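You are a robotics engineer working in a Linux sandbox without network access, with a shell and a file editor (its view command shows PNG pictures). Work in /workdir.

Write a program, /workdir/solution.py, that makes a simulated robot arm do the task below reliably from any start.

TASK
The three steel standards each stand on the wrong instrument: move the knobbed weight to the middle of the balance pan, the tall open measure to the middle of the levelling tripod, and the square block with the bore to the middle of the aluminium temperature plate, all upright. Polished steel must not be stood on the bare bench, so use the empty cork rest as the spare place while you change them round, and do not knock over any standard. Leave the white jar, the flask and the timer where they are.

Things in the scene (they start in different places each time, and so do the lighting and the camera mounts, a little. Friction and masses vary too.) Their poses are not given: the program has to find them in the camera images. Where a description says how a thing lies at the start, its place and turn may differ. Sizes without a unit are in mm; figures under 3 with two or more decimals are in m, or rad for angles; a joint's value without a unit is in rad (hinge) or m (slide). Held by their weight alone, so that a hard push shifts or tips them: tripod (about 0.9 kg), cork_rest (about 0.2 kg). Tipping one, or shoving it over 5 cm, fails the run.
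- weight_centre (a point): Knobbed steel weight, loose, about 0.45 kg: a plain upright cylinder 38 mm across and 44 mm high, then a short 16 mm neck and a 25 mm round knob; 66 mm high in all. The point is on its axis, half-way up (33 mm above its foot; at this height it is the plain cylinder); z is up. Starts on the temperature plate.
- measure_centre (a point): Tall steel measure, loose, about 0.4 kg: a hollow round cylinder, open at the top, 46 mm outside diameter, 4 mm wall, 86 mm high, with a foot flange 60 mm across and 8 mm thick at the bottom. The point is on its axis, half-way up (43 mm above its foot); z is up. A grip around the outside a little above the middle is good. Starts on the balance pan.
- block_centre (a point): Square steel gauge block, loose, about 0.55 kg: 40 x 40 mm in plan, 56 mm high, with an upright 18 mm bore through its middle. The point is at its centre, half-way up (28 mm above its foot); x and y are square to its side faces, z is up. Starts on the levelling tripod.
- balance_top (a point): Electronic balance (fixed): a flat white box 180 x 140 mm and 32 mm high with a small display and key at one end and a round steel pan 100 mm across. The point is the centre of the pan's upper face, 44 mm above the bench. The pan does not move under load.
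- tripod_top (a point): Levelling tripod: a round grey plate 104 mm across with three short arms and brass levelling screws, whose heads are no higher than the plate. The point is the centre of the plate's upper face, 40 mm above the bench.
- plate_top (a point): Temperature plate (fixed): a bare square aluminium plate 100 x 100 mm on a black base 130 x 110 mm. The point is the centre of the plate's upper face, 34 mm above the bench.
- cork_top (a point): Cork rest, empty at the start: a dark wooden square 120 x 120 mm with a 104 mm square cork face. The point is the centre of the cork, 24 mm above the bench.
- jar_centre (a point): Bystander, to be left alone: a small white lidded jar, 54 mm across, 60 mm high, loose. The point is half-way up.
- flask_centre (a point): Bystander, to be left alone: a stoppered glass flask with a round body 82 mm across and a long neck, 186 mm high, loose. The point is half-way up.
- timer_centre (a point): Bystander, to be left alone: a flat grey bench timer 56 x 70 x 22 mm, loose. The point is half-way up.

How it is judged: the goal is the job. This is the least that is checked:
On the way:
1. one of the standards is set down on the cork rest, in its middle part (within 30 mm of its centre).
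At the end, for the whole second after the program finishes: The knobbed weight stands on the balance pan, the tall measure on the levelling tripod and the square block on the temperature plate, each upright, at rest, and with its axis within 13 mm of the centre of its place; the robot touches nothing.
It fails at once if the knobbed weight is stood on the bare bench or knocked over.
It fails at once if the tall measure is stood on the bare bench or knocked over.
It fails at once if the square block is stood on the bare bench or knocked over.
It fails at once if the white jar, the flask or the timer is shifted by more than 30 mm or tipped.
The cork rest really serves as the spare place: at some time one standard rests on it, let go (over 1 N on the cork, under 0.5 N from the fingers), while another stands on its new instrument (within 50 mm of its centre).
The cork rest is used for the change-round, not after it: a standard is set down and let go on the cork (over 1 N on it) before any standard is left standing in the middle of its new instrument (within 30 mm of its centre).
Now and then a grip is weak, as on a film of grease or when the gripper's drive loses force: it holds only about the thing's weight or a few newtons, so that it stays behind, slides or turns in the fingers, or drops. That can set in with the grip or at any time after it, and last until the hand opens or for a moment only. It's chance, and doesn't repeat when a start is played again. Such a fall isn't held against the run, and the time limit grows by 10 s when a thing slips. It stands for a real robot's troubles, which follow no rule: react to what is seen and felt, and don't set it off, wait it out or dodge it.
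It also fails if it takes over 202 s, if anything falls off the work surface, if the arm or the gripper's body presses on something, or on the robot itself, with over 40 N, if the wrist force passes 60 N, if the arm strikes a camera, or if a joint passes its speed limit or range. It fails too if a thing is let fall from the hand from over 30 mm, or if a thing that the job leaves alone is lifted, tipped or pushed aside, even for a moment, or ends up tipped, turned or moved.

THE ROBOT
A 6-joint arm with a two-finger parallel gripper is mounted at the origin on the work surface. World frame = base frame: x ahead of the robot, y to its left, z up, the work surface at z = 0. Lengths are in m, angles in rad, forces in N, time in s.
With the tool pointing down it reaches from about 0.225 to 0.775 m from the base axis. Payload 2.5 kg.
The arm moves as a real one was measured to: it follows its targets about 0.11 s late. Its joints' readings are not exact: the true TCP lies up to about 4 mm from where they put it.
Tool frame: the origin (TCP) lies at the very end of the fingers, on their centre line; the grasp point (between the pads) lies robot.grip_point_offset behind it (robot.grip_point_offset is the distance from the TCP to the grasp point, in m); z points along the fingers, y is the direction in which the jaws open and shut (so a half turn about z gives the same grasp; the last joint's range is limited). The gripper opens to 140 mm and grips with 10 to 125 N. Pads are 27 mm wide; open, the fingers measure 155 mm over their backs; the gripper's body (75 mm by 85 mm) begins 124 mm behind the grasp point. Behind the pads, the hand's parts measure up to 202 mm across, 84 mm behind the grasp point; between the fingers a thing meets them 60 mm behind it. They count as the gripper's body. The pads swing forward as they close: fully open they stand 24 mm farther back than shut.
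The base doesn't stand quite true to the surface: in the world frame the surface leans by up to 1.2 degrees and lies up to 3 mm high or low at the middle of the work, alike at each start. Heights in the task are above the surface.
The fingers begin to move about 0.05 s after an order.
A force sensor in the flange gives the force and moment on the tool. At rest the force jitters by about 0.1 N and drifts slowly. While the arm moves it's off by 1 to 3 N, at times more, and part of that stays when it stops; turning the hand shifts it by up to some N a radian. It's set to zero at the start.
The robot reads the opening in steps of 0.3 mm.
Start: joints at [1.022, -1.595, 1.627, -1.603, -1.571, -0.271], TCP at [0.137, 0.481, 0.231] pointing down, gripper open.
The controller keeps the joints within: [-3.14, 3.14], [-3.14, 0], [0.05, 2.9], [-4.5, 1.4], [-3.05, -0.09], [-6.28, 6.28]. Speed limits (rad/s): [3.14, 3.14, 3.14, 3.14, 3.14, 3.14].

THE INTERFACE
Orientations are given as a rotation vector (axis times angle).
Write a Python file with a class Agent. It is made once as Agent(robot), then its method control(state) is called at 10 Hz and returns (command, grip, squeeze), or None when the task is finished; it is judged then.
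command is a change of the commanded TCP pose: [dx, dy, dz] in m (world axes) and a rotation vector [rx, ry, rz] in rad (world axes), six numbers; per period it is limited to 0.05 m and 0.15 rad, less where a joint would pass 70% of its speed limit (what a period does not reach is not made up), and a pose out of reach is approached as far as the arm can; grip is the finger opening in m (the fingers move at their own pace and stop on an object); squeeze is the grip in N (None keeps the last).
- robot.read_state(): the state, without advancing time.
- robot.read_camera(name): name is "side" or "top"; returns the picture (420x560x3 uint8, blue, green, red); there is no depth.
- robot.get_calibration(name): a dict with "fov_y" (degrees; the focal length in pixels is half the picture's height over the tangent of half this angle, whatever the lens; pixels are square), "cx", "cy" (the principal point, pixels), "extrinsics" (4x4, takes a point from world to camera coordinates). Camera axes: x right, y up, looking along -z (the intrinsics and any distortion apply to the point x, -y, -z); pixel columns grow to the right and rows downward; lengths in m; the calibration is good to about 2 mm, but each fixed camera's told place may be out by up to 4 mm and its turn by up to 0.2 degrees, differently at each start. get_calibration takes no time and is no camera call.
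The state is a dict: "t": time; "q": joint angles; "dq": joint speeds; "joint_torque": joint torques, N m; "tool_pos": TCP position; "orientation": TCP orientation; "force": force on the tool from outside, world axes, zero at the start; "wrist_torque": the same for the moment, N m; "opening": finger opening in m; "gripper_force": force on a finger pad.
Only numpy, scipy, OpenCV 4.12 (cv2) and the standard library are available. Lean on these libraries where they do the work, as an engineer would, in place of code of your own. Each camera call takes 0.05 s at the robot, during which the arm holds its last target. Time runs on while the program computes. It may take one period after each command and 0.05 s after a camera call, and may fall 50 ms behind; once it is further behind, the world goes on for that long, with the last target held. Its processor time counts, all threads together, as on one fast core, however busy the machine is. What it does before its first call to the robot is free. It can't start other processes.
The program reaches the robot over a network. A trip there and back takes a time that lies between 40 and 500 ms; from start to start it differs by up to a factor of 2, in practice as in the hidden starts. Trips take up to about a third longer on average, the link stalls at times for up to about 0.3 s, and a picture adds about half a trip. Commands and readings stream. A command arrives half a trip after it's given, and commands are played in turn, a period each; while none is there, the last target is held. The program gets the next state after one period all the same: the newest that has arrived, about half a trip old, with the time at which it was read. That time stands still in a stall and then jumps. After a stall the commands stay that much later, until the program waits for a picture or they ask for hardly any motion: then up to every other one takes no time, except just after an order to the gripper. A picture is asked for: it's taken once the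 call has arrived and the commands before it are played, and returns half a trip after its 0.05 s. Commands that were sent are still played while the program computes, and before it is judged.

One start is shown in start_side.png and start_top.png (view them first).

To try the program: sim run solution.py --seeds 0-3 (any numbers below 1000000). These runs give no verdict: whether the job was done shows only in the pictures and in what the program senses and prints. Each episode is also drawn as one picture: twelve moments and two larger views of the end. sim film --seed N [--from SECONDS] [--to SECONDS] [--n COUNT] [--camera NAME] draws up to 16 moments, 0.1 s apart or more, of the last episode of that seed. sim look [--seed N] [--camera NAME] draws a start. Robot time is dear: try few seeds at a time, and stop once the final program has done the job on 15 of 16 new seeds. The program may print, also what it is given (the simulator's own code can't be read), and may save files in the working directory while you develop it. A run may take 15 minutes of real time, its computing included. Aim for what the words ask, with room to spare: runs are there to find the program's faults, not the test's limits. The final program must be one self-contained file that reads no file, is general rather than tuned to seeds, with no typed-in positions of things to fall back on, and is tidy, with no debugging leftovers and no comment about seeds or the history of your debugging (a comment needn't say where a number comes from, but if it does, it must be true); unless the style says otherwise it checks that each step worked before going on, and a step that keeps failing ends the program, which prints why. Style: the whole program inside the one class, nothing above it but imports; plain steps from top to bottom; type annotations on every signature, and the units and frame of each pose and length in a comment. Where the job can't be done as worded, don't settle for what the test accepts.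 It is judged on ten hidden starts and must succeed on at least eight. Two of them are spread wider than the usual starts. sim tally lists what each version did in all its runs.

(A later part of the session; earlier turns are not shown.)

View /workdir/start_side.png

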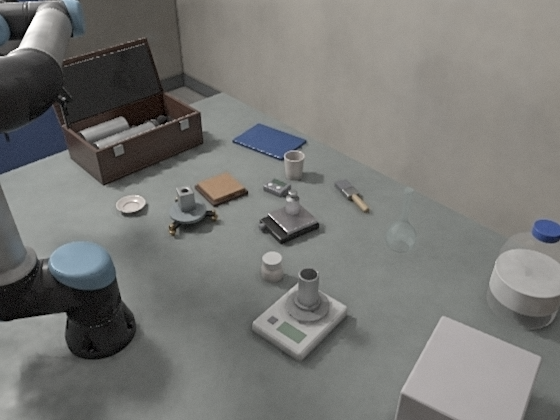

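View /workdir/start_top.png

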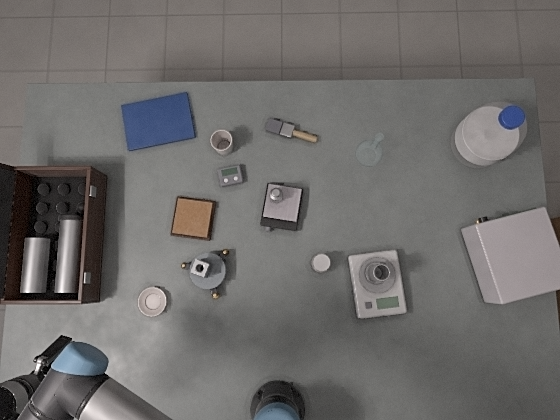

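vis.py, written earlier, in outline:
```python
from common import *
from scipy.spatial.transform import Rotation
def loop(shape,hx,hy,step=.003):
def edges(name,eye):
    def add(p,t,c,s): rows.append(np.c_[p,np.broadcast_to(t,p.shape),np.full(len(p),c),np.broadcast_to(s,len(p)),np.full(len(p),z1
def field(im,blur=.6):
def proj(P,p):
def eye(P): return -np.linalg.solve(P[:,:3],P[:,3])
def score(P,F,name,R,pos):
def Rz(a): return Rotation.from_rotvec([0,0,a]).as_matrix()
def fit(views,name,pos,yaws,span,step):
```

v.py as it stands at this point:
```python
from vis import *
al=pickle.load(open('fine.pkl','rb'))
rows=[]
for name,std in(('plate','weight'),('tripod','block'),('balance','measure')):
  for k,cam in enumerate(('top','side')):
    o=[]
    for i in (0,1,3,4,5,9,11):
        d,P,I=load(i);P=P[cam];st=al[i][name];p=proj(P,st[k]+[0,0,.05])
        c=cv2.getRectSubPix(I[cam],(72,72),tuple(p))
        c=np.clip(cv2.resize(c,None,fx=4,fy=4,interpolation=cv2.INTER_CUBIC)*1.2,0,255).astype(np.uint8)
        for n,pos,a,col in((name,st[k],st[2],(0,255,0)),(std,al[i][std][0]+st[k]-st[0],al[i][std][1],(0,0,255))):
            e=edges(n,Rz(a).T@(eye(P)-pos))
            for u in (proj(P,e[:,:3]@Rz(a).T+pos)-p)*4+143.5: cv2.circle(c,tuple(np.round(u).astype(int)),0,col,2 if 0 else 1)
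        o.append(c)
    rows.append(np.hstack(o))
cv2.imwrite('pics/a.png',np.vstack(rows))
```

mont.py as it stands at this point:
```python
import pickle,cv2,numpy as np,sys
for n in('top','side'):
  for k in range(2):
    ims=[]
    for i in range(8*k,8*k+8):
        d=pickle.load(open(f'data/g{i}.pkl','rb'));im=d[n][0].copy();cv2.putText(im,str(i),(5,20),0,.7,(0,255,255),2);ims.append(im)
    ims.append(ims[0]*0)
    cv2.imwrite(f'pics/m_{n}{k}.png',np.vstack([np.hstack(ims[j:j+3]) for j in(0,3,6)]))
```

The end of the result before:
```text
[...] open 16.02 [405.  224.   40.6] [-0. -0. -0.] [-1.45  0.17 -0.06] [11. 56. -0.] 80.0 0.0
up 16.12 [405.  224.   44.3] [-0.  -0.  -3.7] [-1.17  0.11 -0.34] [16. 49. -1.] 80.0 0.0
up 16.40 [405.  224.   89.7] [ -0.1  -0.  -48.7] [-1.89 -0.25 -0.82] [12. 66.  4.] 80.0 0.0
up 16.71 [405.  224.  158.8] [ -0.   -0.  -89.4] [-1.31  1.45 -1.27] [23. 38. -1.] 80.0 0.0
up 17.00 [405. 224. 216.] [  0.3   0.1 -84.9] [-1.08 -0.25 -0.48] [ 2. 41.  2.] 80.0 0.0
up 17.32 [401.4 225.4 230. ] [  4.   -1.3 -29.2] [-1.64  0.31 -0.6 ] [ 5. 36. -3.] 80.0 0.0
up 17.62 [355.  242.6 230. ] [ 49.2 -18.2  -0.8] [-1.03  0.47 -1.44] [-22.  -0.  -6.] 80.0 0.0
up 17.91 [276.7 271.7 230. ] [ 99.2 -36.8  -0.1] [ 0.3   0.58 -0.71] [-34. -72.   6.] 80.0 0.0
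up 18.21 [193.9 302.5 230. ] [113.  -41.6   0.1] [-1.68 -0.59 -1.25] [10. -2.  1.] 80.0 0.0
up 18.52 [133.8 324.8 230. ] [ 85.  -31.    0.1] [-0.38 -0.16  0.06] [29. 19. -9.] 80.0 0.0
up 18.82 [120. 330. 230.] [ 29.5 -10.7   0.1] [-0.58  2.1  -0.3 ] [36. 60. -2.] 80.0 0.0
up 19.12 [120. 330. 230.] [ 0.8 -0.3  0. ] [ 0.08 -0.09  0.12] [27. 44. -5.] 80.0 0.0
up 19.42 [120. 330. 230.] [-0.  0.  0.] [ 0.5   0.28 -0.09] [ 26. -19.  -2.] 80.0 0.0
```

```bash
cd /workdir; cat > v.py <<'E'
from vis import *
from scipy import ndimage
pts={0:(376,136),1:(375,160),2:(365,148),3:(372,149),4:(375,149),5:(376,138),6:(363,138),7:(390,147),8:(360,148),9:(368,149),10:(372,157),11:(374,144),12:(360,162),13:(372,136),14:(378,139),15:(393,153)}
T=[];U=[];M=[]
for i,uv in pts.items():
    d,P,I=load(i);Hh=P['top']@np.array([[1,0,0],[0,1,0],[0,0,.04],[0,0,1]]);p=np.linalg.solve(Hh,[*uv,1]);p=p[:2]/p[2];print(i,p.round(3))
    a=rect(I['top'],P['top'],.04,p[0]+.12,p[1]+.12,240,240,.001);T.append((a/np.median(a,(0,1))-1)*400+128)
    a=cv2.resize(cv2.getRectSubPix(I['side'],(96,96),tuple(proj(P['side'],np.r_[p,.09]))),(240,240),interpolation=cv2.INTER_CUBIC);U.append((a/np.median(a,(0,1))-1)*400+128)
    if i%2==0:
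      a=rect(I['top'],P['top'],.15,.87,.72,480,280,S);l=np.log(np.clip(a,0,255)+12);l-=np.median(l[60:220,100:380],(0,1))
      m=(l.mean(2)>.3)|(l.mean(2)<-.55)|(np.ptp(l,axis=2)>.18)
      m=ndimage.binary_opening(ndimage.binary_closing(m,np.ones((3,3))),np.ones((25,25)));a[m,2]=255;M.append(a)
cv2.imwrite('pics/a.png',np.clip(np.vstack([np.hstack(x) for x in(T[:8],T[8:],U[:8],U[8:],M[:4],M[4:])]),0,255).astype(np.uint8))
d,P,I=load(0)
for a,b in (((553,285),(413,403)),((543,207),(535,365)),((463,224),(437,322)),((92,173),(196,120)),((83,302),(89,165))):
    X=cv2.triangulatePoints(P['top'],P['side'],np.array(a,float),np.array(b,float)).ravel();X=X[:3]/X[3];print(X,proj(P['side'],X)-b)
E
python3 v.py
```

View /workdir/pics/a.png

```text
0 [ 0.772 -0.32 ]
1 [ 0.697 -0.308]
2 [ 0.75  -0.288]
3 [ 0.722 -0.277]
4 [ 0.743 -0.299]
5 [ 0.757 -0.322]
6 [ 0.776 -0.281]
7 [ 0.747 -0.33 ]
8 [ 0.744 -0.276]
9 [ 0.738 -0.298]
10 [ 0.696 -0.309]
11 [ 0.748 -0.297]
12 [ 0.696 -0.269]
13 [ 0.766 -0.301]
14 [ 0.749 -0.319]
15 [ 0.715 -0.344]
[ 0.29141253 -0.66517311  0.18970923] [23.87708126 -8.15747381]
[ 0.537898   -0.73435521  0.12170084] [ 2.89853698 -1.20411825]
[ 0.50652481 -0.5352982   0.09887192] [-1.72413916  0.53092556]
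[0.63537112 0.46016794 0.15175684] [-0.02164049  0.00133343]
[0.28586861 0.48526168 0.11431155] [4.45052434 0.23077699]
```

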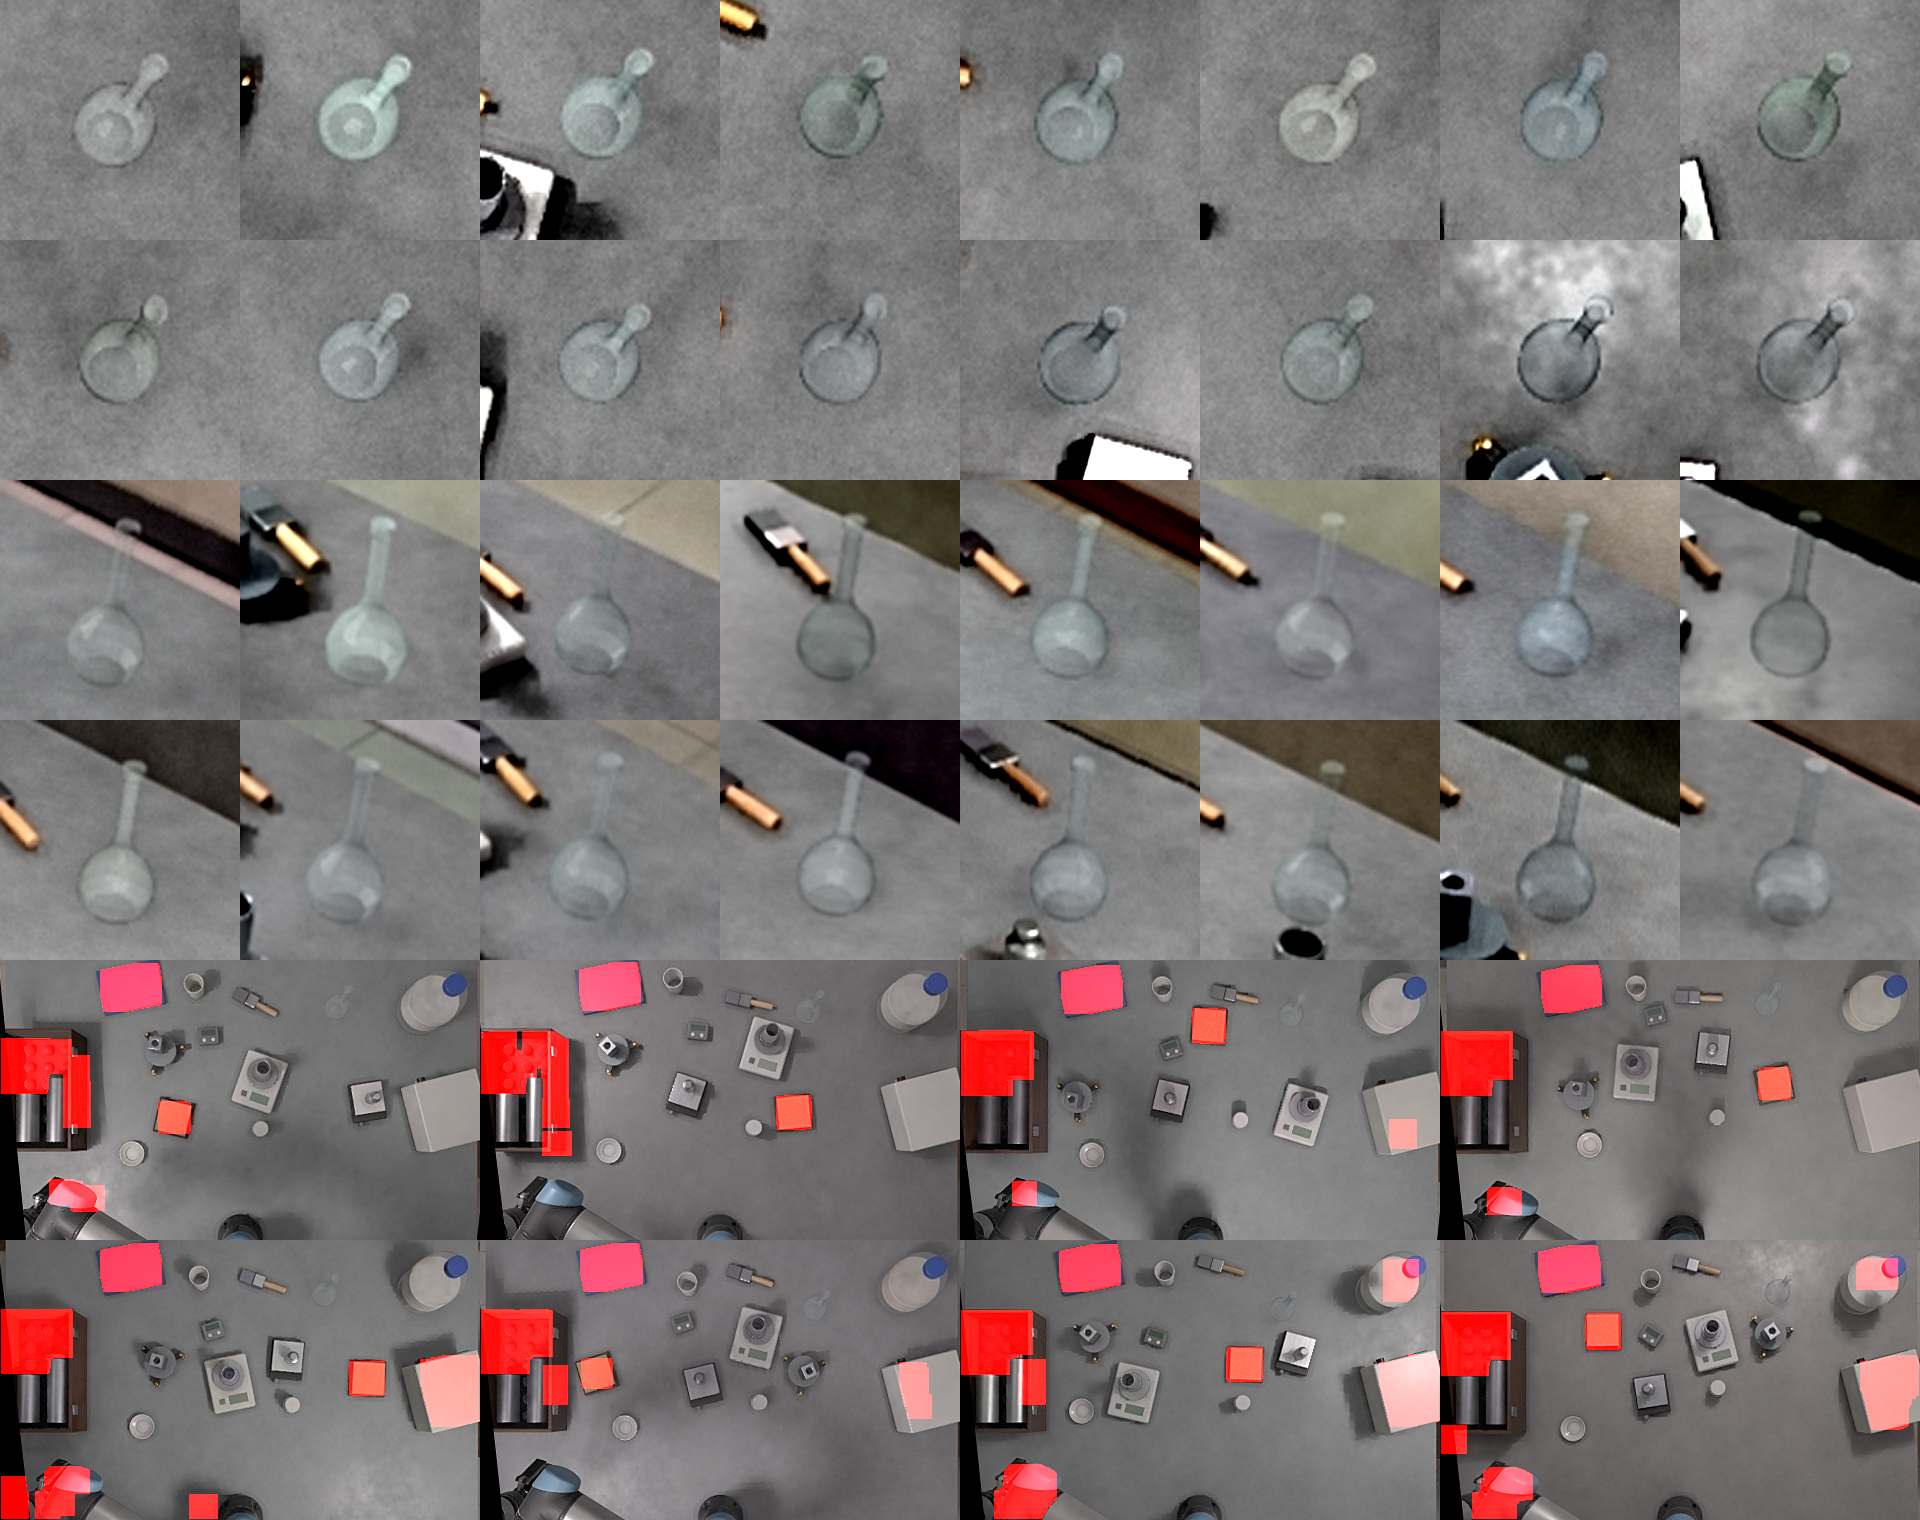

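```bash
cd /workdir; cat > solution.py <<'E'
from collections.abc import Generator
from typing import Any

import cv2
import numpy as np
from scipy import ndimage
from scipy.spatial.transform import Rotation


class Agent:
    """Changes three steel standards round, with the cork rest as the spare place.

    Lengths are in m, angles in rad and forces in N, in the world frame, unless a comment says otherwise.
    A hand pose is [x, y, z, yaw, pitch] of the TCP: at pitch 0 the fingers point down, and the jaws
    close at right angles to the heading `yaw`. A thing's pose is its foot's centre and its rotation.
    """

    Command = tuple[np.ndarray, float, float]
    Steps = Generator[Command, None, Any]
    Fit = tuple[float, np.ndarray, np.ndarray]  # score, foot position, rotation matrix

    START = {"weight": "plate", "measure": "balance", "block": "tripod"}
    GOAL = {"weight": "balance", "measure": "tripod", "block": "plate"}
    TOP = {"cork": 0.024, "balance": 0.044, "tripod": 0.040, "plate": 0.034}  # m above the bench
    REACH = {"cork": 0.080, "balance": 0.115, "tripod": 0.080, "plate": 0.085}  # m, rough radius in plan
    WIDTH = {"weight": 0.038, "measure": 0.046, "block": 0.040}  # m between the jaws
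    TIP = {"weight": 0.013, "measure": 0.024, "block": 0.014}  # m, TCP above the foot when gripped

    # Outlines in mm, in each thing's own frame (origin under its centre, z up):
    # shape, x, y, half length, half width, bottom, top, colour channel, contrast.
    # Contrast is positive where the inside is lighter (or warmer), negative where darker, 0 if either.
    GREY, WARM = 0, 1
    PARTS = {
        "cork": [("box", 0, 0, 52, 52, 24, 24, WARM, 1), ("box", 0, 0, 52, 52, 24, 24, GREY, 1)],
        "balance": [("box", -26, 0, 90, 70, 30, 30, GREY, 1), ("disc", 0, 0, 50, 50, 44, 44, GREY, -1),
                    ("box", -80, -17, 15, 31, 32, 32, GREY, -1), ("box", -79, 38, 9, 9, 33, 33, GREY, -1)],
        "tripod": [("disc", 0, 0, 52, 52, 40, 40, GREY, 0), ("disc", -72, 0, 8, 8, 34, 34, WARM, 1),
                   ("disc", 36, 62.4, 8, 8, 34, 34, WARM, 1), ("disc", 36, -62.4, 8, 8, 34, 34, WARM, 1)],
        "plate": [("box", 0, 0, 49.5, 49.5, 33, 33, GREY, 1), ("box", -12, 0, 67, 57, 4, 24, GREY, -0.5)],
        "weight": [("disc", 0, 0, 19, 19, 0, 43, GREY, 0), ("disc", 0, 0, 12, 12, 56, 65, GREY, 0),
                   ("disc", 0, 0, 21, 21, 0, 0, GREY, -1), ("disc", 0, 0, 20, 20, 40, 40, GREY, -1),
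                   ("disc", 0, 0, 10, 10, 49, 49, GREY, -0.5), ("disc", 0, 0, 16, 16, 58, 58, GREY, -1),
                   ("disc", 0, 0, 9.5, 9.5, 61, 61, GREY, 1)],
        "measure": [("disc", 0, 0, 30, 30, 0, 8, GREY, 0), ("disc", 0, 0, 23, 23, 8, 86, GREY, 0),
                    ("disc", 0, 0, 18, 18, 86, 86, GREY, -3), ("disc", 0, 0, 32, 32, 2, 2, GREY, -1)],
        "block": [("box", 0, 0, 20, 20, 0, 56, GREY, 0), ("disc", 0, 0, 9, 9, 56, 56, GREY, -1)],
        "jar": [("disc", 0, 0, 25, 25, 60, 60, GREY, 1), ("disc", 0, 0, 26, 26, 2, 58, GREY, 0)],
        "flask": [("ball", 0, 0, 39, 39, 40, 40, GREY, 1), ("disc", 0, 0, 9, 9, 85, 176, GREY, 0),
                  ("disc", 0, 0, 12, 12, 184, 184, GREY, 0)],
    }
    SYMMETRY = {"cork": 90, "balance": 360, "tripod": 120, "plate": 360, "block": 90}  # degrees; others are round

    # The bench map: rows run along -x and columns along -y from the corner.
    CELL = 0.003  # m
    CORNER = np.array([0.90, 0.72])  # m, world x and y
    MAP = (290, 480)  # rows, columns

    UP = np.array([0.0, 0.0, 1.0])
    TRAVEL = 0.23  # m, height of the empty hand's TCP, clear of the flask
    CARRY = 0.075  # m, height of a carried standard's foot
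    OPEN = 0.080  # m between the jaws
    SQUEEZE = 25.0  # N
    CENTRED = 0.006  # m; a standard seen farther than this from the middle is set again
    TIME_LIMIT = 202.0  # s

    def __init__(self, robot: Any) -> None:
        self.robot = robot
        self.cameras = {name: self.projection(robot.get_calibration(name)) for name in ("top", "side")}
        self.state = robot.read_state()
        heading = Rotation.from_rotvec(self.state["orientation"]).apply([1, 0, 0])
        self.pose = np.array([*self.state["tool_pos"], np.arctan2(heading[1], heading[0]), 0.0])  # commanded
        self.park = self.pose.copy()  # hand pose that leaves both cameras a clear view
        self.grip = self.OPEN
        self.squeeze = self.SQUEEZE
        self.pictures: dict[str, np.ndarray] = {}
        self.fields: dict[str, np.ndarray] = {}
        self.places: dict[str, np.ndarray] = {}  # centre of each place's upper face, as the top camera sees it
        self.things: dict[str, tuple[np.ndarray, np.ndarray]] = {}  # foot position and rotation matrix
        self.furniture = np.zeros(self.MAP, bool)  # outlines of the large things round the work area
        self.side_shift = np.zeros(3)  # m, from where the top camera puts a thing to where the side one does
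        self.hand_shift = np.zeros(3)  # m, from where the top camera puts a thing to where the arm finds it
        self.steps = self.job()

    def control(self, state: dict[str, Any]) -> Command | None:
        self.state = state
        try:
            return next(self.steps, None)
        except RuntimeError as error:
            print(f"Stopped: {error}")
            return None

    # ---------------------------------------------------------------- the job

    def job(self) -> Steps:
        self.survey()
        setbacks = 0
        while move := self.next_move():
            name, place = move
            if not (yield from self.transfer(name, place)):
                setbacks += 1
                if setbacks > 4:
                    raise RuntimeError(f"the {name} could not be brought to the {place}")
        print("Done: " + ", ".join(f"{name} {1000 * self.miss(name, place):.1f} mm from the middle of the {place}"
                                   for name, place in self.GOAL.items()))

    def next_move(self) -> tuple[str, str] | None:
        """The standard to move next and its destination, or None when all is done."""
        where = {name: self.place_under(self.things[name][0]) for name in self.GOAL}
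        waiting = [name for name in self.GOAL if where[name] != self.GOAL[name]]
        for name in waiting:
            if self.GOAL[name] not in where.values():
                return name, self.GOAL[name]
        if waiting:
            detour = {name: self.miss(name, "cork") + np.linalg.norm(self.places["cork"] - self.places[self.GOAL[name]])
                      for name in waiting}
            return min(detour, key=detour.get), "cork"
        for name, place in self.GOAL.items():
            if self.miss(name, place) > self.CENTRED and self.state["t"] < self.TIME_LIMIT - 35:
                return name, place
        return None

    def miss(self, name: str, place: str) -> float:
        """Distance in plan from a standard's axis to the middle of a place, m."""
        return float(np.linalg.norm((self.things[name][0] - self.places[place])[:2]))

    def place_under(self, point: np.ndarray) -> str | None:
        """The place that a world point lies over, or None."""
        return next((place for place, centre in self.places.items() if np.linalg.norm((point - centre)[:2]) < 0.055), None)

    def transfer(self, name: str, place: str) -> Steps:
        """Moves one standard and looks at the result. Returns whether it stands on the place."""
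        foot, rotation = self.things[name]
        target = self.places[place]
        clearance = self.clearance(name)
        yaw = self.grip_heading(name, foot, rotation, target, clearance)
        end_yaw = self.release_heading(yaw, target, clearance)
        offset = self.hand_shift + self.TIP[name] * self.UP
        pick = np.array([*(foot + offset), yaw, 0.0])
        put = np.array([*(target + offset), end_yaw, 0.0])

        yield from self.travel(pick)
        yield from self.move(pick, 0.15)
        yield from self.close(self.WIDTH[name])
        route = self.route(pick, put, self.CARRY + self.TIP[name], clearance)
        yield from self.move(route[0], 0.06, settle=False)
        yield from self.follow(route, 0.15)
        yield from self.move(put + [0, 0, 0.014, 0, 0], 0.04)
        yield from self.touch_down(put[2] - 0.016)
        yield from self.release(self.WIDTH[name])
        yield from self.travel(self.park)

        self.look()
        score, seen, rotation = self.locate(name, target)
        self.things[name] = seen, rotation
        jaw = np.array([-np.sin(end_yaw), np.cos(end_yaw), 0.0])
        print(name, place, score, seen - target, self.hand_shift, jaw, self.state["t"])
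        self.hand_shift -= jaw * np.clip(jaw @ (seen - target), -0.008, 0.008)
        if score < 0.15:
            raise RuntimeError("lost")
        return True

    # ---------------------------------------------------------------- gripping and setting down

    def close(self, width: float) -> Steps:
        """Shuts the jaws slowly, so that the first pad to touch slides the standard and does not strike it."""
        for self.grip in np.arange(width + 0.026, width - 0.008, -0.003):
            yield self.command(self.pose)
        self.grip = 0.0
        for _ in range(20):
            yield self.command(self.pose)
            if self.state["gripper_force"] > 0.7 * self.squeeze:
                break

    def touch_down(self, lowest: float) -> Steps:
        """Lowers the hand until the load is carried from below, at most to TCP height `lowest`."""
        recent = []
        for _ in range(3):
            recent.append(self.state["force"][2])
            yield self.command(self.pose)
        hanging = np.median(recent)
        while self.state["force"][2] < hanging + 3.0:
            if self.state["tool_pos"][2] < lowest:
                return False
            goal = self.pose.copy()
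            goal[2] = max(self.pose[2] - 0.0008, min(self.pose[2], self.state["tool_pos"][2] - 0.0016))
            yield self.command(goal)
        goal = self.pose.copy()
        goal[2] = self.state["tool_pos"][2]
        yield self.command(goal)
        return True

    def release(self, width: float) -> Steps:
        for self.grip in np.linspace(width, self.OPEN, 6):
            yield self.command(self.pose)
        for _ in range(30):
            if self.state["opening"] > self.OPEN - 0.015:
                return
            yield self.command(self.pose)
        raise RuntimeError("the gripper does not open")

    # ---------------------------------------------------------------- motion

    @staticmethod
    def attitude(pose: np.ndarray) -> Rotation:
        """The tool's orientation in the world at a hand pose."""
        return Rotation.from_euler("xyz", [np.pi, pose[4], pose[3]])

    def command(self, pose: np.ndarray) -> Command:
        """The order that takes the commanded hand pose to `pose` in one period."""
        step = np.r_[pose[:3] - self.pose[:3], (self.attitude(pose) * self.attitude(self.pose).inv()).as_rotvec()]
        self.pose = pose.copy()
        return step, float(self.grip), self.squeeze

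    def follow(self, path: np.ndarray, speed: float) -> Steps:
        """Runs through hand poses with a smooth start and stop, at a mean speed in m/s."""
        steps = np.diff(path, axis=0)
        cost = np.maximum(np.linalg.norm(steps[:, :3], axis=1) / speed, np.linalg.norm(steps[:, 3:], axis=1) / 0.8)
        times = np.r_[0, np.cumsum(cost + 1e-9)]
        phase = np.linspace(0, 1, max(int(10 * times[-1]) + 2, 6))[1:]
        for time in times[-1] * phase ** 2 * (3 - 2 * phase):
            yield self.command(np.array([np.interp(time, times, column) for column in path.T]))

    def move(self, pose: np.ndarray, speed: float, settle: bool = True) -> Steps:
        """Moves in a straight line to a hand pose."""
        yield from self.follow(np.array([self.pose, pose]), speed)
        if settle:
            yield from self.settle()

    def settle(self) -> Steps:
        """Waits until the arm has caught up with its commands."""
        for _ in range(40):
            if np.linalg.norm(self.state["tool_pos"] - self.pose[:3]) < 0.002:
                return
            yield self.command(self.pose)
        raise RuntimeError(f"the hand does not reach {self.pose[:3].round(3)}")

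    def travel(self, pose: np.ndarray) -> Steps:
        """Raises the empty hand and swings it round the base to stand over a hand pose."""
        ends = np.array([self.pose, pose])
        ends[:, 2] = self.TRAVEL
        if abs(self.pose[2] - self.TRAVEL) > 0.005:
            yield from self.move(ends[0], 0.18, settle=False)
        path = np.linspace(*ends, 30)
        radius = np.linspace(*np.hypot(ends[:, 0], ends[:, 1]), 30)
        bearing = np.linspace(*np.arctan2(ends[:, 1], ends[:, 0]), 30)
        path[:, 0], path[:, 1] = radius * np.cos(bearing), radius * np.sin(bearing)
        yield from self.follow(path, min(0.31, 0.9 * radius.min()))
        yield from self.settle()

    # ---------------------------------------------------------------- planning

    def map_points(self) -> np.ndarray:
        """World x and y of every cell of the bench map."""
        return self.CORNER - self.CELL * np.moveaxis(np.indices(self.MAP), 0, -1)

    def map_value(self, values: np.ndarray, points: np.ndarray) -> np.ndarray:
        """A bench map's values at world points (x and y in the last axis)."""
        cells = np.moveaxis((self.CORNER - points[..., :2]) / self.CELL, -1, 0)
        return ndimage.map_coordinates(values, cells, order=1, mode="nearest")

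    def clearance(self, moved: str) -> np.ndarray:
        """Bench map of the distance to the nearest tall thing other than the one being moved, m."""
        distance = ndimage.distance_transform_edt(~self.furniture) * self.CELL
        radius = {"weight": 0.020, "measure": 0.030, "block": 0.028, "jar": 0.020, "flask": 0.045}
        for name, (foot, _) in self.things.items():
            if name != moved:
                distance = np.minimum(distance, np.linalg.norm(self.map_points() - foot[:2], axis=2) - radius[name])
        return distance

    def crowding(self, point: np.ndarray, yaws: np.ndarray, clearance: np.ndarray) -> np.ndarray:
        """For each heading, how far tall things intrude on the room wanted round the fingers at a point, m."""
        jaws = np.c_[-np.sin(yaws), np.cos(yaws)]
        fingers = point[:2] + np.array([-0.075, -0.04, 0.04, 0.075])[:, None, None] * jaws
        return np.maximum(0.06 - self.map_value(clearance, fingers).min(axis=0), 0)

    def grip_heading(self, name: str, foot: np.ndarray, rotation: np.ndarray, target: np.ndarray,
                     clearance: np.ndarray) -> float:
        """The heading with the most room for the fingers, square to the block's faces."""
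        bearing = np.arctan2(foot[1], foot[0])
        yaws = bearing + np.radians(np.arange(-90, 90, 10))
        if name == "block":
            faces = np.arctan2(rotation[1, 0], rotation[0, 0]) + np.array([0, np.pi / 2])
            yaws = bearing + (faces - bearing + np.pi / 2) % np.pi - np.pi / 2
        cost = self.crowding(foot, yaws, clearance) + 0.2 * self.crowding(target, yaws, clearance)
        return float(yaws[np.argmin(cost + 0.001 * abs(yaws - bearing))])

    def release_heading(self, yaw: float, target: np.ndarray, clearance: np.ndarray) -> float:
        """The heading for setting down: the grip's own, unless the fingers need more room."""
        turns = np.radians(np.arange(-90, 91, 10))
        return float(yaw + turns[np.argmin(self.crowding(target, yaw + turns, clearance) + 0.008 * abs(turns))])

    def route(self, start: np.ndarray, end: np.ndarray, height: float, clearance: np.ndarray) -> np.ndarray:
        """Hand poses at one TCP height along the shortest cubic Bezier curve that keeps away from tall things."""
        s = np.linspace(0, 1, 50)[:, None]
        bends = np.stack(np.meshgrid(*[np.linspace(-0.3, 0.3, 7)] * 4), -1).reshape(-1, 2, 1, 2)
        path = start + s * (end - start)
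        curves = path[:, :2] + 3 * s * (1 - s) ** 2 * bends[:, 0] + 3 * s ** 2 * (1 - s) * bends[:, 1]
        radius = np.linalg.norm(curves, axis=2)
        intrusion = (np.maximum(0.09 - self.map_value(clearance, curves), 0)
                     + np.maximum(0.28 - radius, 0) + np.maximum(radius - 0.73, 0))
        lengths = np.linalg.norm(np.diff(curves, axis=1), axis=2)
        path[:, :2] = curves[np.argmin((lengths * (1 + (intrusion[:, 1:] / 0.012) ** 2)).sum(axis=1))]
        path[:, 2] = height
        return path

    # ---------------------------------------------------------------- finding things

    def survey(self) -> None:
        """Finds the places, the standards and the obstacles."""
        self.look(3)
        found = {}
        for place in self.TOP:
            score, foot, rotation = max((self.fit(place, foot, rotation, 0.006, ("top",), turn=0.07)
                                         for foot, rotation in self.candidates(place, 4)), key=self.score_of)
            if score < 0.4:
                raise RuntimeError(f"the {place} is not to be seen")
            found[place] = foot, rotation
            self.places[place] = foot + self.TOP[place] * self.UP

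        shifts = self.grid(0.024, 0.001)
        self.side_shift = shifts[np.argmax(sum(self.match(place, "side", foot + shifts, rotation)
                                               for place, (foot, rotation) in found.items()))]
        across = np.cross(self.UP, self.sight("side", self.places["cork"]))
        self.hand_shift = 0.5 * across * (across @ self.side_shift) / (across @ across)

        for name in ("jar", "flask"):
            self.things[name] = max((self.fit(name, foot, rotation, 0.008, ("top", "side"))
                                     for foot, rotation in self.candidates(name, 12)), key=self.score_of)[1:]
        for name, place in self.START.items():
            score, foot, rotation = self.locate(name, self.places[place])
            if score < 0.12:
                raise RuntimeError(f"the {name} is not to be seen on the {place}")
            self.things[name] = foot, rotation

        plan = cv2.GaussianBlur(self.plan_view(0.02).mean(axis=2), (0, 0), 1.0)
        edges = cv2.Canny(np.clip(plan * 110 / np.median(plan), 0, 255).astype(np.uint8), 20, 45, L2gradient=True)
        for place, centre in self.places.items():
            edges[np.linalg.norm(self.map_points() - centre[:2], axis=2) < self.REACH[place]] = 0
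        _, labels, boxes, _ = cv2.connectedComponentsWithStats(edges)
        self.furniture = (edges > 0) & (boxes[:, 2:4].max(axis=1) * self.CELL > 0.17)[labels]

    def locate(self, name: str, near: np.ndarray) -> Fit:
        """The best fit of an upright standard with its foot near a world point."""
        turns = np.radians(np.arange(0, self.SYMMETRY.get(name, 1), 15))
        return max((self.fit(name, near, self.yawed(turn), 0.030, ("top", "side"), turn=0.09) for turn in turns),
                   key=self.score_of)

    @staticmethod
    def score_of(fit: Fit) -> float:
        return fit[0]

    def candidates(self, name: str, count: int) -> list[tuple[np.ndarray, np.ndarray]]:
        """The likeliest poses of a thing on the free bench, from its outline swept over the top picture."""
        outline = self.outline(name, self.UP)
        outline = outline[outline[:, 7] != 0]
        field = cv2.split(self.edge_field(self.plan_view(outline[:, 2].mean()), 1.0))
        turns = np.radians(np.arange(0, self.SYMMETRY.get(name, 1), 6))
        scores = []
        for turn in turns:
            rotation = self.yawed(turn)
            rows, columns = (47 - np.round((outline[:, :3] @ rotation.T)[:, :2] / self.CELL).astype(int)).T
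            outward = np.cross(outline[:, 3:6], self.UP) @ rotation.T * outline[:, 7:]
            kernels = np.zeros((4, 95, 95), np.float32)
            for axis in (0, 1):
                np.add.at(kernels, (2 * outline[:, 6].astype(int) + axis, rows, columns), outward[:, 1 - axis])
            scores.append(sum(cv2.filter2D(plane, -1, kernel) for plane, kernel in zip(field, kernels) if kernel.any()))
        points = self.map_points()
        free = np.linalg.norm(points, axis=2) < 0.92
        for centre in self.places.values():
            free &= np.linalg.norm(points - centre[:2], axis=2) > 0.08
        scores = np.array(scores) * free
        best = []
        for _ in range(count):
            turn, row, column = np.unravel_index(scores.argmax(), scores.shape)
            best.append((np.r_[points[row, column], 0.0], self.yawed(turns[turn])))
            scores[np.cos(turns - turns[turn]) > 0.9, max(row - 6, 0):row + 7, max(column - 6, 0):column + 7] = 0
        return best

    def fit(self, name: str, foot: np.ndarray, rotation: np.ndarray, span: float, cameras: tuple[str, ...],
            turn: float = 0.0) -> Fit:
        """Refines a pose within `span` in plan and about `turn` in heading, coarsely and then finely."""
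        best = (-np.inf, foot, rotation)
        for span, step, turn in ((span, 0.002, turn), (0.002, 0.0005, turn / 3)):
            feet, start = best[1] + self.grid(span, step), best[2]
            for angle in (0, -turn, turn) if turn and name in self.SYMMETRY else (0,):
                rotation = self.yawed(angle) @ start
                scores = np.mean([self.view_match(name, camera, feet, rotation) for camera in cameras], axis=0)
                best = max(best, (float(scores.max()), feet[scores.argmax()], rotation), key=self.score_of)
        return best

    def view_match(self, name: str, camera: str, feet: np.ndarray, rotation: np.ndarray) -> np.ndarray:
        """Like match, but allows for the side camera's offset and for the bench's unknown lean."""
        if camera == "top":
            return self.match(name, camera, feet, rotation)
        lifts = np.array([-0.004, -0.002, 0.0, 0.002, 0.004])
        raised = (feet + self.side_shift + lifts[:, None, None] * self.UP).reshape(-1, 3)
        return (self.match(name, camera, raised, rotation).reshape(len(lifts), -1) - 5 * abs(lifts)[:, None]).max(axis=0)

    def match(self, name: str, camera: str, feet: np.ndarray, rotation: np.ndarray) -> np.ndarray:
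        """How well a thing's outline lies on a picture's edges, for each of many nearby foot positions."""
        centre = feet.mean(axis=0)
        outline = self.outline(name, rotation.T @ self.sight(camera, centre))
        points = centre + outline[:, :3] @ rotation.T
        pixels = self.project(camera, points)
        tangent = self.project(camera, points + 0.001 * outline[:, 3:6] @ rotation.T) - pixels
        tangent = (tangent / (np.linalg.norm(tangent, axis=1, keepdims=True) + 1e-12)).astype(np.float32)
        moved = (self.project(camera, feet) - self.project(camera, centre))[:, None] + pixels
        gradient = cv2.remap(self.fields[camera], moved.astype(np.float32), None, cv2.INTER_LINEAR)
        du, dv = (np.where(outline[:, 6] == self.GREY, gradient[..., axis], gradient[..., axis + 2]) for axis in (0, 1))
        across = du * tangent[:, 1] - dv * tangent[:, 0]
        along = du * tangent[:, 0] + dv * tangent[:, 1]
        return (np.where(outline[:, 7] == 0, abs(across), across * outline[:, 7]) - 0.5 * abs(along)).mean(axis=1)

    def outline(self, name: str, eye: np.ndarray) -> np.ndarray:
        """The edges that show from the unit direction `eye`, all in the thing's own frame.

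        One row a sample: point (m), tangent, colour channel, contrast.
        """
        parts = [(shape, *(np.array(sizes) / 1000), channel, contrast)
                 for shape, *sizes, channel, contrast in self.PARTS[name]]
        marks, edges = [np.empty((0, 8))], [np.empty((0, 8))]
        for shape, x, y, length, width, bottom, top, channel, contrast in parts:
            ring, normals = self.ring(shape, length, width)
            tangents = np.cross(self.UP, normals)
            if shape == "ball":
                facing = Rotation.align_vectors(eye, self.UP)[0]
                ring, tangents = facing.apply(ring), facing.apply(tangents)
            rows = np.c_[ring + [x, y, top], tangents, np.tile([channel, contrast], (len(ring), 1))]
            if top == bottom:
                marks.append(rows)
                continue
            wall = (top - bottom) * (normals @ eye) > 0.003
            lower = rows[wall | (contrast == 0)]
            lower[:, 2] = bottom
            rows[wall, 7] = 0
            edges += [rows, lower]
            bearing = np.arctan2(eye[1], eye[0])
            corners = (np.outer([-length, length], [-np.sin(bearing), np.cos(bearing)]) if shape == "disc"
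                       else np.array([[-1, -1], [-1, 1], [1, -1], [1, 1]]) * [length, width])
            heights = np.arange(bottom + 0.002, top, 0.002 / (np.hypot(*eye[:2]) + 1e-6))
            edges.append(np.array([[x + u, y + v, z, 0, 0, 1, channel, 0] for u, v in corners for z in heights]))
        edges = np.vstack(edges)
        rays = edges[:, None, :3] + np.arange(0.002, 0.08, 0.003)[:, None] * eye
        hidden = np.zeros(len(edges), bool)
        for shape, x, y, length, width, bottom, top, _, _ in parts:
            if top > bottom:
                scaled = (rays[..., :2] - [x, y]) / [length - 0.0003, width - 0.0003]
                inside = np.linalg.norm(scaled, 2 if shape == "disc" else np.inf, axis=2) < 1
                hidden |= (inside & (rays[..., 2] > bottom) & (rays[..., 2] < top)).any(axis=1)
        return np.vstack(marks + [edges[~hidden]])

    @staticmethod
    def ring(shape: str, length: float, width: float) -> tuple[np.ndarray, np.ndarray]:
        """Points about 3 mm apart round a level circle or rectangle (half sizes in m), and their outward normals."""
        if shape != "box":
            angles = np.linspace(0, 2 * np.pi, max(32, int(2 * np.pi * length / 0.003)), endpoint=False)
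            normals = np.c_[np.cos(angles), np.sin(angles), np.zeros_like(angles)]
            return normals * length, normals
        rows = np.array([(u * out - v * along, v * out + u * along, 0, u, v, 0)
                         for u, v, out, half in ((1, 0, length, width), (-1, 0, length, width),
                                                 (0, 1, width, length), (0, -1, width, length))
                         for along in np.linspace(0.002 - half, half - 0.002, int(2 * half / 0.003))])
        return rows[:, :3], rows[:, 3:]

    @staticmethod
    def grid(span: float, step: float) -> np.ndarray:
        """Level offsets on a square grid out to `span` either way, m."""
        line = np.arange(-span, span + step / 2, step)
        return np.stack(np.meshgrid(line, line, [0.0]), -1).reshape(-1, 3)

    @staticmethod
    def yawed(angle: float) -> np.ndarray:
        return Rotation.from_euler("z", angle).as_matrix()

    # ---------------------------------------------------------------- cameras

    def look(self, frames: int = 2) -> None:
        """Takes new pictures, averaged against noise."""
        for camera in self.cameras:
            self.pictures[camera] = np.mean([self.robot.read_camera(camera) for _ in range(frames)], 0, np.float32)
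            self.fields[camera] = self.edge_field(self.pictures[camera], 0.6)

    @staticmethod
    def edge_field(picture: np.ndarray, blur: float) -> np.ndarray:
        """Gradients of brightness and of warmth (red less blue), each scaled by the contrast round it."""
        picture = np.maximum(picture, 0) / np.median(picture)
        planes = []
        for channel, floor in ((np.sqrt(picture.mean(axis=2)), 0.02), (picture[..., 2] - picture[..., 0], 0.04)):
            channel = cv2.GaussianBlur(channel, (0, 0), blur)
            gradient = np.dstack([cv2.Scharr(channel, -1, 1, 0), cv2.Scharr(channel, -1, 0, 1)]) / 32
            energy = (gradient ** 2).sum(axis=2)
            planes.append(gradient / np.sqrt(0.3 * energy + cv2.GaussianBlur(energy, (0, 0), 2) + floor ** 2)[..., None])
        return np.dstack(planes)

    def plan_view(self, height: float) -> np.ndarray:
        """The top picture redrawn on the bench map, true to scale at a height above the bench."""
        to_world = np.array([[0, -self.CELL, self.CORNER[0]], [-self.CELL, 0, self.CORNER[1]], [0, 0, height], [0, 0, 1]])
        return cv2.warpPerspective(self.pictures["top"], self.cameras["top"] @ to_world, self.MAP[::-1],
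                                   flags=cv2.INTER_CUBIC | cv2.WARP_INVERSE_MAP, borderMode=cv2.BORDER_REPLICATE)

    @staticmethod
    def projection(calibration: dict[str, Any]) -> np.ndarray:
        """The 3x4 matrix from world points to pixels."""
        focal = 210 / np.tan(np.radians(calibration["fov_y"]) / 2)
        intrinsics = np.array([[focal, 0, calibration["cx"]], [0, focal, calibration["cy"]], [0, 0, 1]])
        return intrinsics @ np.diag([1, -1, -1]) @ np.asarray(calibration["extrinsics"])[:3]

    def project(self, camera: str, points: np.ndarray) -> np.ndarray:
        """Pixel column and row of world points."""
        scaled = points @ self.cameras[camera][:, :3].T + self.cameras[camera][:, 3]
        return scaled[..., :2] / scaled[..., 2:]

    def sight(self, camera: str, point: np.ndarray) -> np.ndarray:
        """Unit vector from a world point towards a camera."""
        towards = -np.linalg.solve(self.cameras[camera][:, :3], self.cameras[camera][:, 3]) - point
        return towards / np.linalg.norm(towards)
E
cat > off.py <<'E'
import pickle,numpy as np,cv2,time,sys
from solution import Agent
class Fake:
    def __init__(s,d): s.d=d;s.k=0
    def get_calibration(s,n): return s.d['cal'][n]
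    def read_state(s): return s.d['st']
    def read_camera(s,n): s.k+=1;return s.d[n][s.k%len(s.d[n])]
def draw(a):
    im=np.clip(a.plan_view(.03),0,255).astype(np.uint8);im[a.furniture]=(0,0,255)
    px=lambda p:tuple(((a.CORNER-p[:2])/a.CELL)[::-1].round().astype(int))
    for n,(f,R) in a.things.items(): cv2.circle(im,px(f),{'flask':14,'jar':9}.get(n,3),(0,255,255),1)
    for k in range(3):
        n=list(a.GOAL)[k];f,R=a.things[n];t=a.places[a.GOAL[n]];c=a.clearance(n)
        for m in a.GOAL:
            if a.START[m]==a.GOAL[n]: c=Agent.clearance(type('x',(),dict(furniture=a.furniture,CELL=a.CELL,map_points=lambda s:a.map_points(),things={k:v for k,v in a.things.items() if k!=m}))(),n)
        y=a.grip_heading(n,f,R,t,c);y2=a.release_heading(y,t,c);r=a.route(np.r_[f,y,0],np.r_[t,y2,0],.1,c);col=[(0,255,0),(255,128,0),(255,0,255)][k]
        cv2.polylines(im,[np.array([px(p) for p in r])],False,col)
        for p,yy in((f,y),(t,y2)): j=np.array([-np.sin(yy),np.cos(yy),0])*.08;cv2.line(im,px(p-j),px(p+j),col,2)
        print('   clear %.3f'%a.map_value(c,r).min(),end='')
    print();return im
if __name__=='__main__':
    ims=[]
    for i in range(16):
        a=Agent(Fake(pickle.load(open(f'data/g{i}.pkl','rb'))));t=time.process_time();a.survey()
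        print(i,'%.1fs'%(time.process_time()-t),(a.side_shift[:2]*1e3).round(),[(n,((a.things[n][0]-a.places[p])[:2]*1e3).round().tolist()) for n,p in a.START.items()],end='');ims.append(draw(a))
    cv2.imwrite('pics/a.png',np.vstack([np.hstack(ims[j:j+4]) for j in range(0,16,4)]))
E
python3 off.py
```

View /workdir/pics/a.png

```text
0 5.4s [-9. -4.] [('weight', [-0.0, -8.0]), ('measure', [2.0, 1.0]), ('block', [10.0, 4.0])]   clear 0.098   clear 0.152   clear 0.088
1 4.3s [  0. -14.] [('weight', [-2.0, -3.0]), ('measure', [-3.0, 9.0]), ('block', [-10.0, 7.0])]   clear 0.086   clear 0.099   clear 0.136
2 4.4s [0. 7.] [('weight', [14.0, -7.0]), ('measure', [7.0, 4.0]), ('block', [0.0, 5.0])]   clear 0.115   clear 0.100   clear 0.096
3 4.5s [-1. -1.] [('weight', [9.0, 3.0]), ('measure', [-4.0, -1.0]), ('block', [1.0, 5.0])]   clear 0.193   clear 0.095   clear 0.104
4 4.9s [-2.  0.] [('weight', [-8.0, -1.0]), ('measure', [1.0, -6.0]), ('block', [-14.0, -1.0])]   clear 0.085   clear 0.089   clear 0.103
5 4.4s [1. 2.] [('weight', [1.0, -2.0]), ('measure', [5.0, -5.0]), ('block', [-6.0, -6.0])]   clear 0.145   clear 0.092   clear 0.112
6 4.4s [4. 4.] [('weight', [-8.0, 5.0]), ('measure', [-5.0, 1.0]), ('block', [15.0, -6.0])]   clear 0.172   clear 0.125   clear 0.088
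7 4.4s [-1.  6.] [('weight', [-5.0, -2.0]), ('measure', [0.0, -8.0]), ('block', [5.0, 11.0])]   clear 0.125   clear 0.088   clear 0.120
8 4.2s [-3. -6.] [('weight', [-10.0, -11.0]), ('measure', [-2.0, -2.0]), ('block', [-1.0, -1.0])]   clear 0.126   clear 0.174   clear 0.092
9 4.1s [-11.   0.] [('weight', [-12.0, 9.0]), ('measure', [8.0, 10.0]), ('block', [4.0, -4.0])]   clear 0.109   clear 0.095   clear 0.095
10 4.7s [-1.  6.] [('weight', [8.0, 5.0]), ('measure', [-2.0, 9.0]), ('block', [-4.0, -5.0])]   clear 0.142   clear 0.146   clear 0.089
11 4.1s [6. 4.] [('weight', [5.0, -14.0]), ('measure', [-1.0, -1.0]), ('block', [-4.0, -11.0])]   clear 0.085   clear 0.121   clear 0.099
12 4.2s [-8.  3.] [('weight', [-16.0, -5.0]), ('measure', [7.0, 7.0]), ('block', [2.0, 3.0])]   clear 0.102   clear 0.109   clear 0.113
13 4.1s [-7. -2.] [('weight', [-15.0, -7.0]), ('measure', [6.0, -2.0]), ('block', [11.0, 10.0])]   clear 0.113   clear 0.088   clear 0.128
14 4.2s [ 0. -6.] [('weight', [5.0, 8.0]), ('measure', [2.0, -0.0]), ('block', [-4.0, 9.0])]   clear 0.129   clear 0.162   clear 0.086
15 4.2s [-3. -6.] [('weight', [8.0, -15.0]), ('measure', [1.0, 8.0]), ('block', [8.0, 6.0])]   clear 0.205   clear 0.117   clear 0.091
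```

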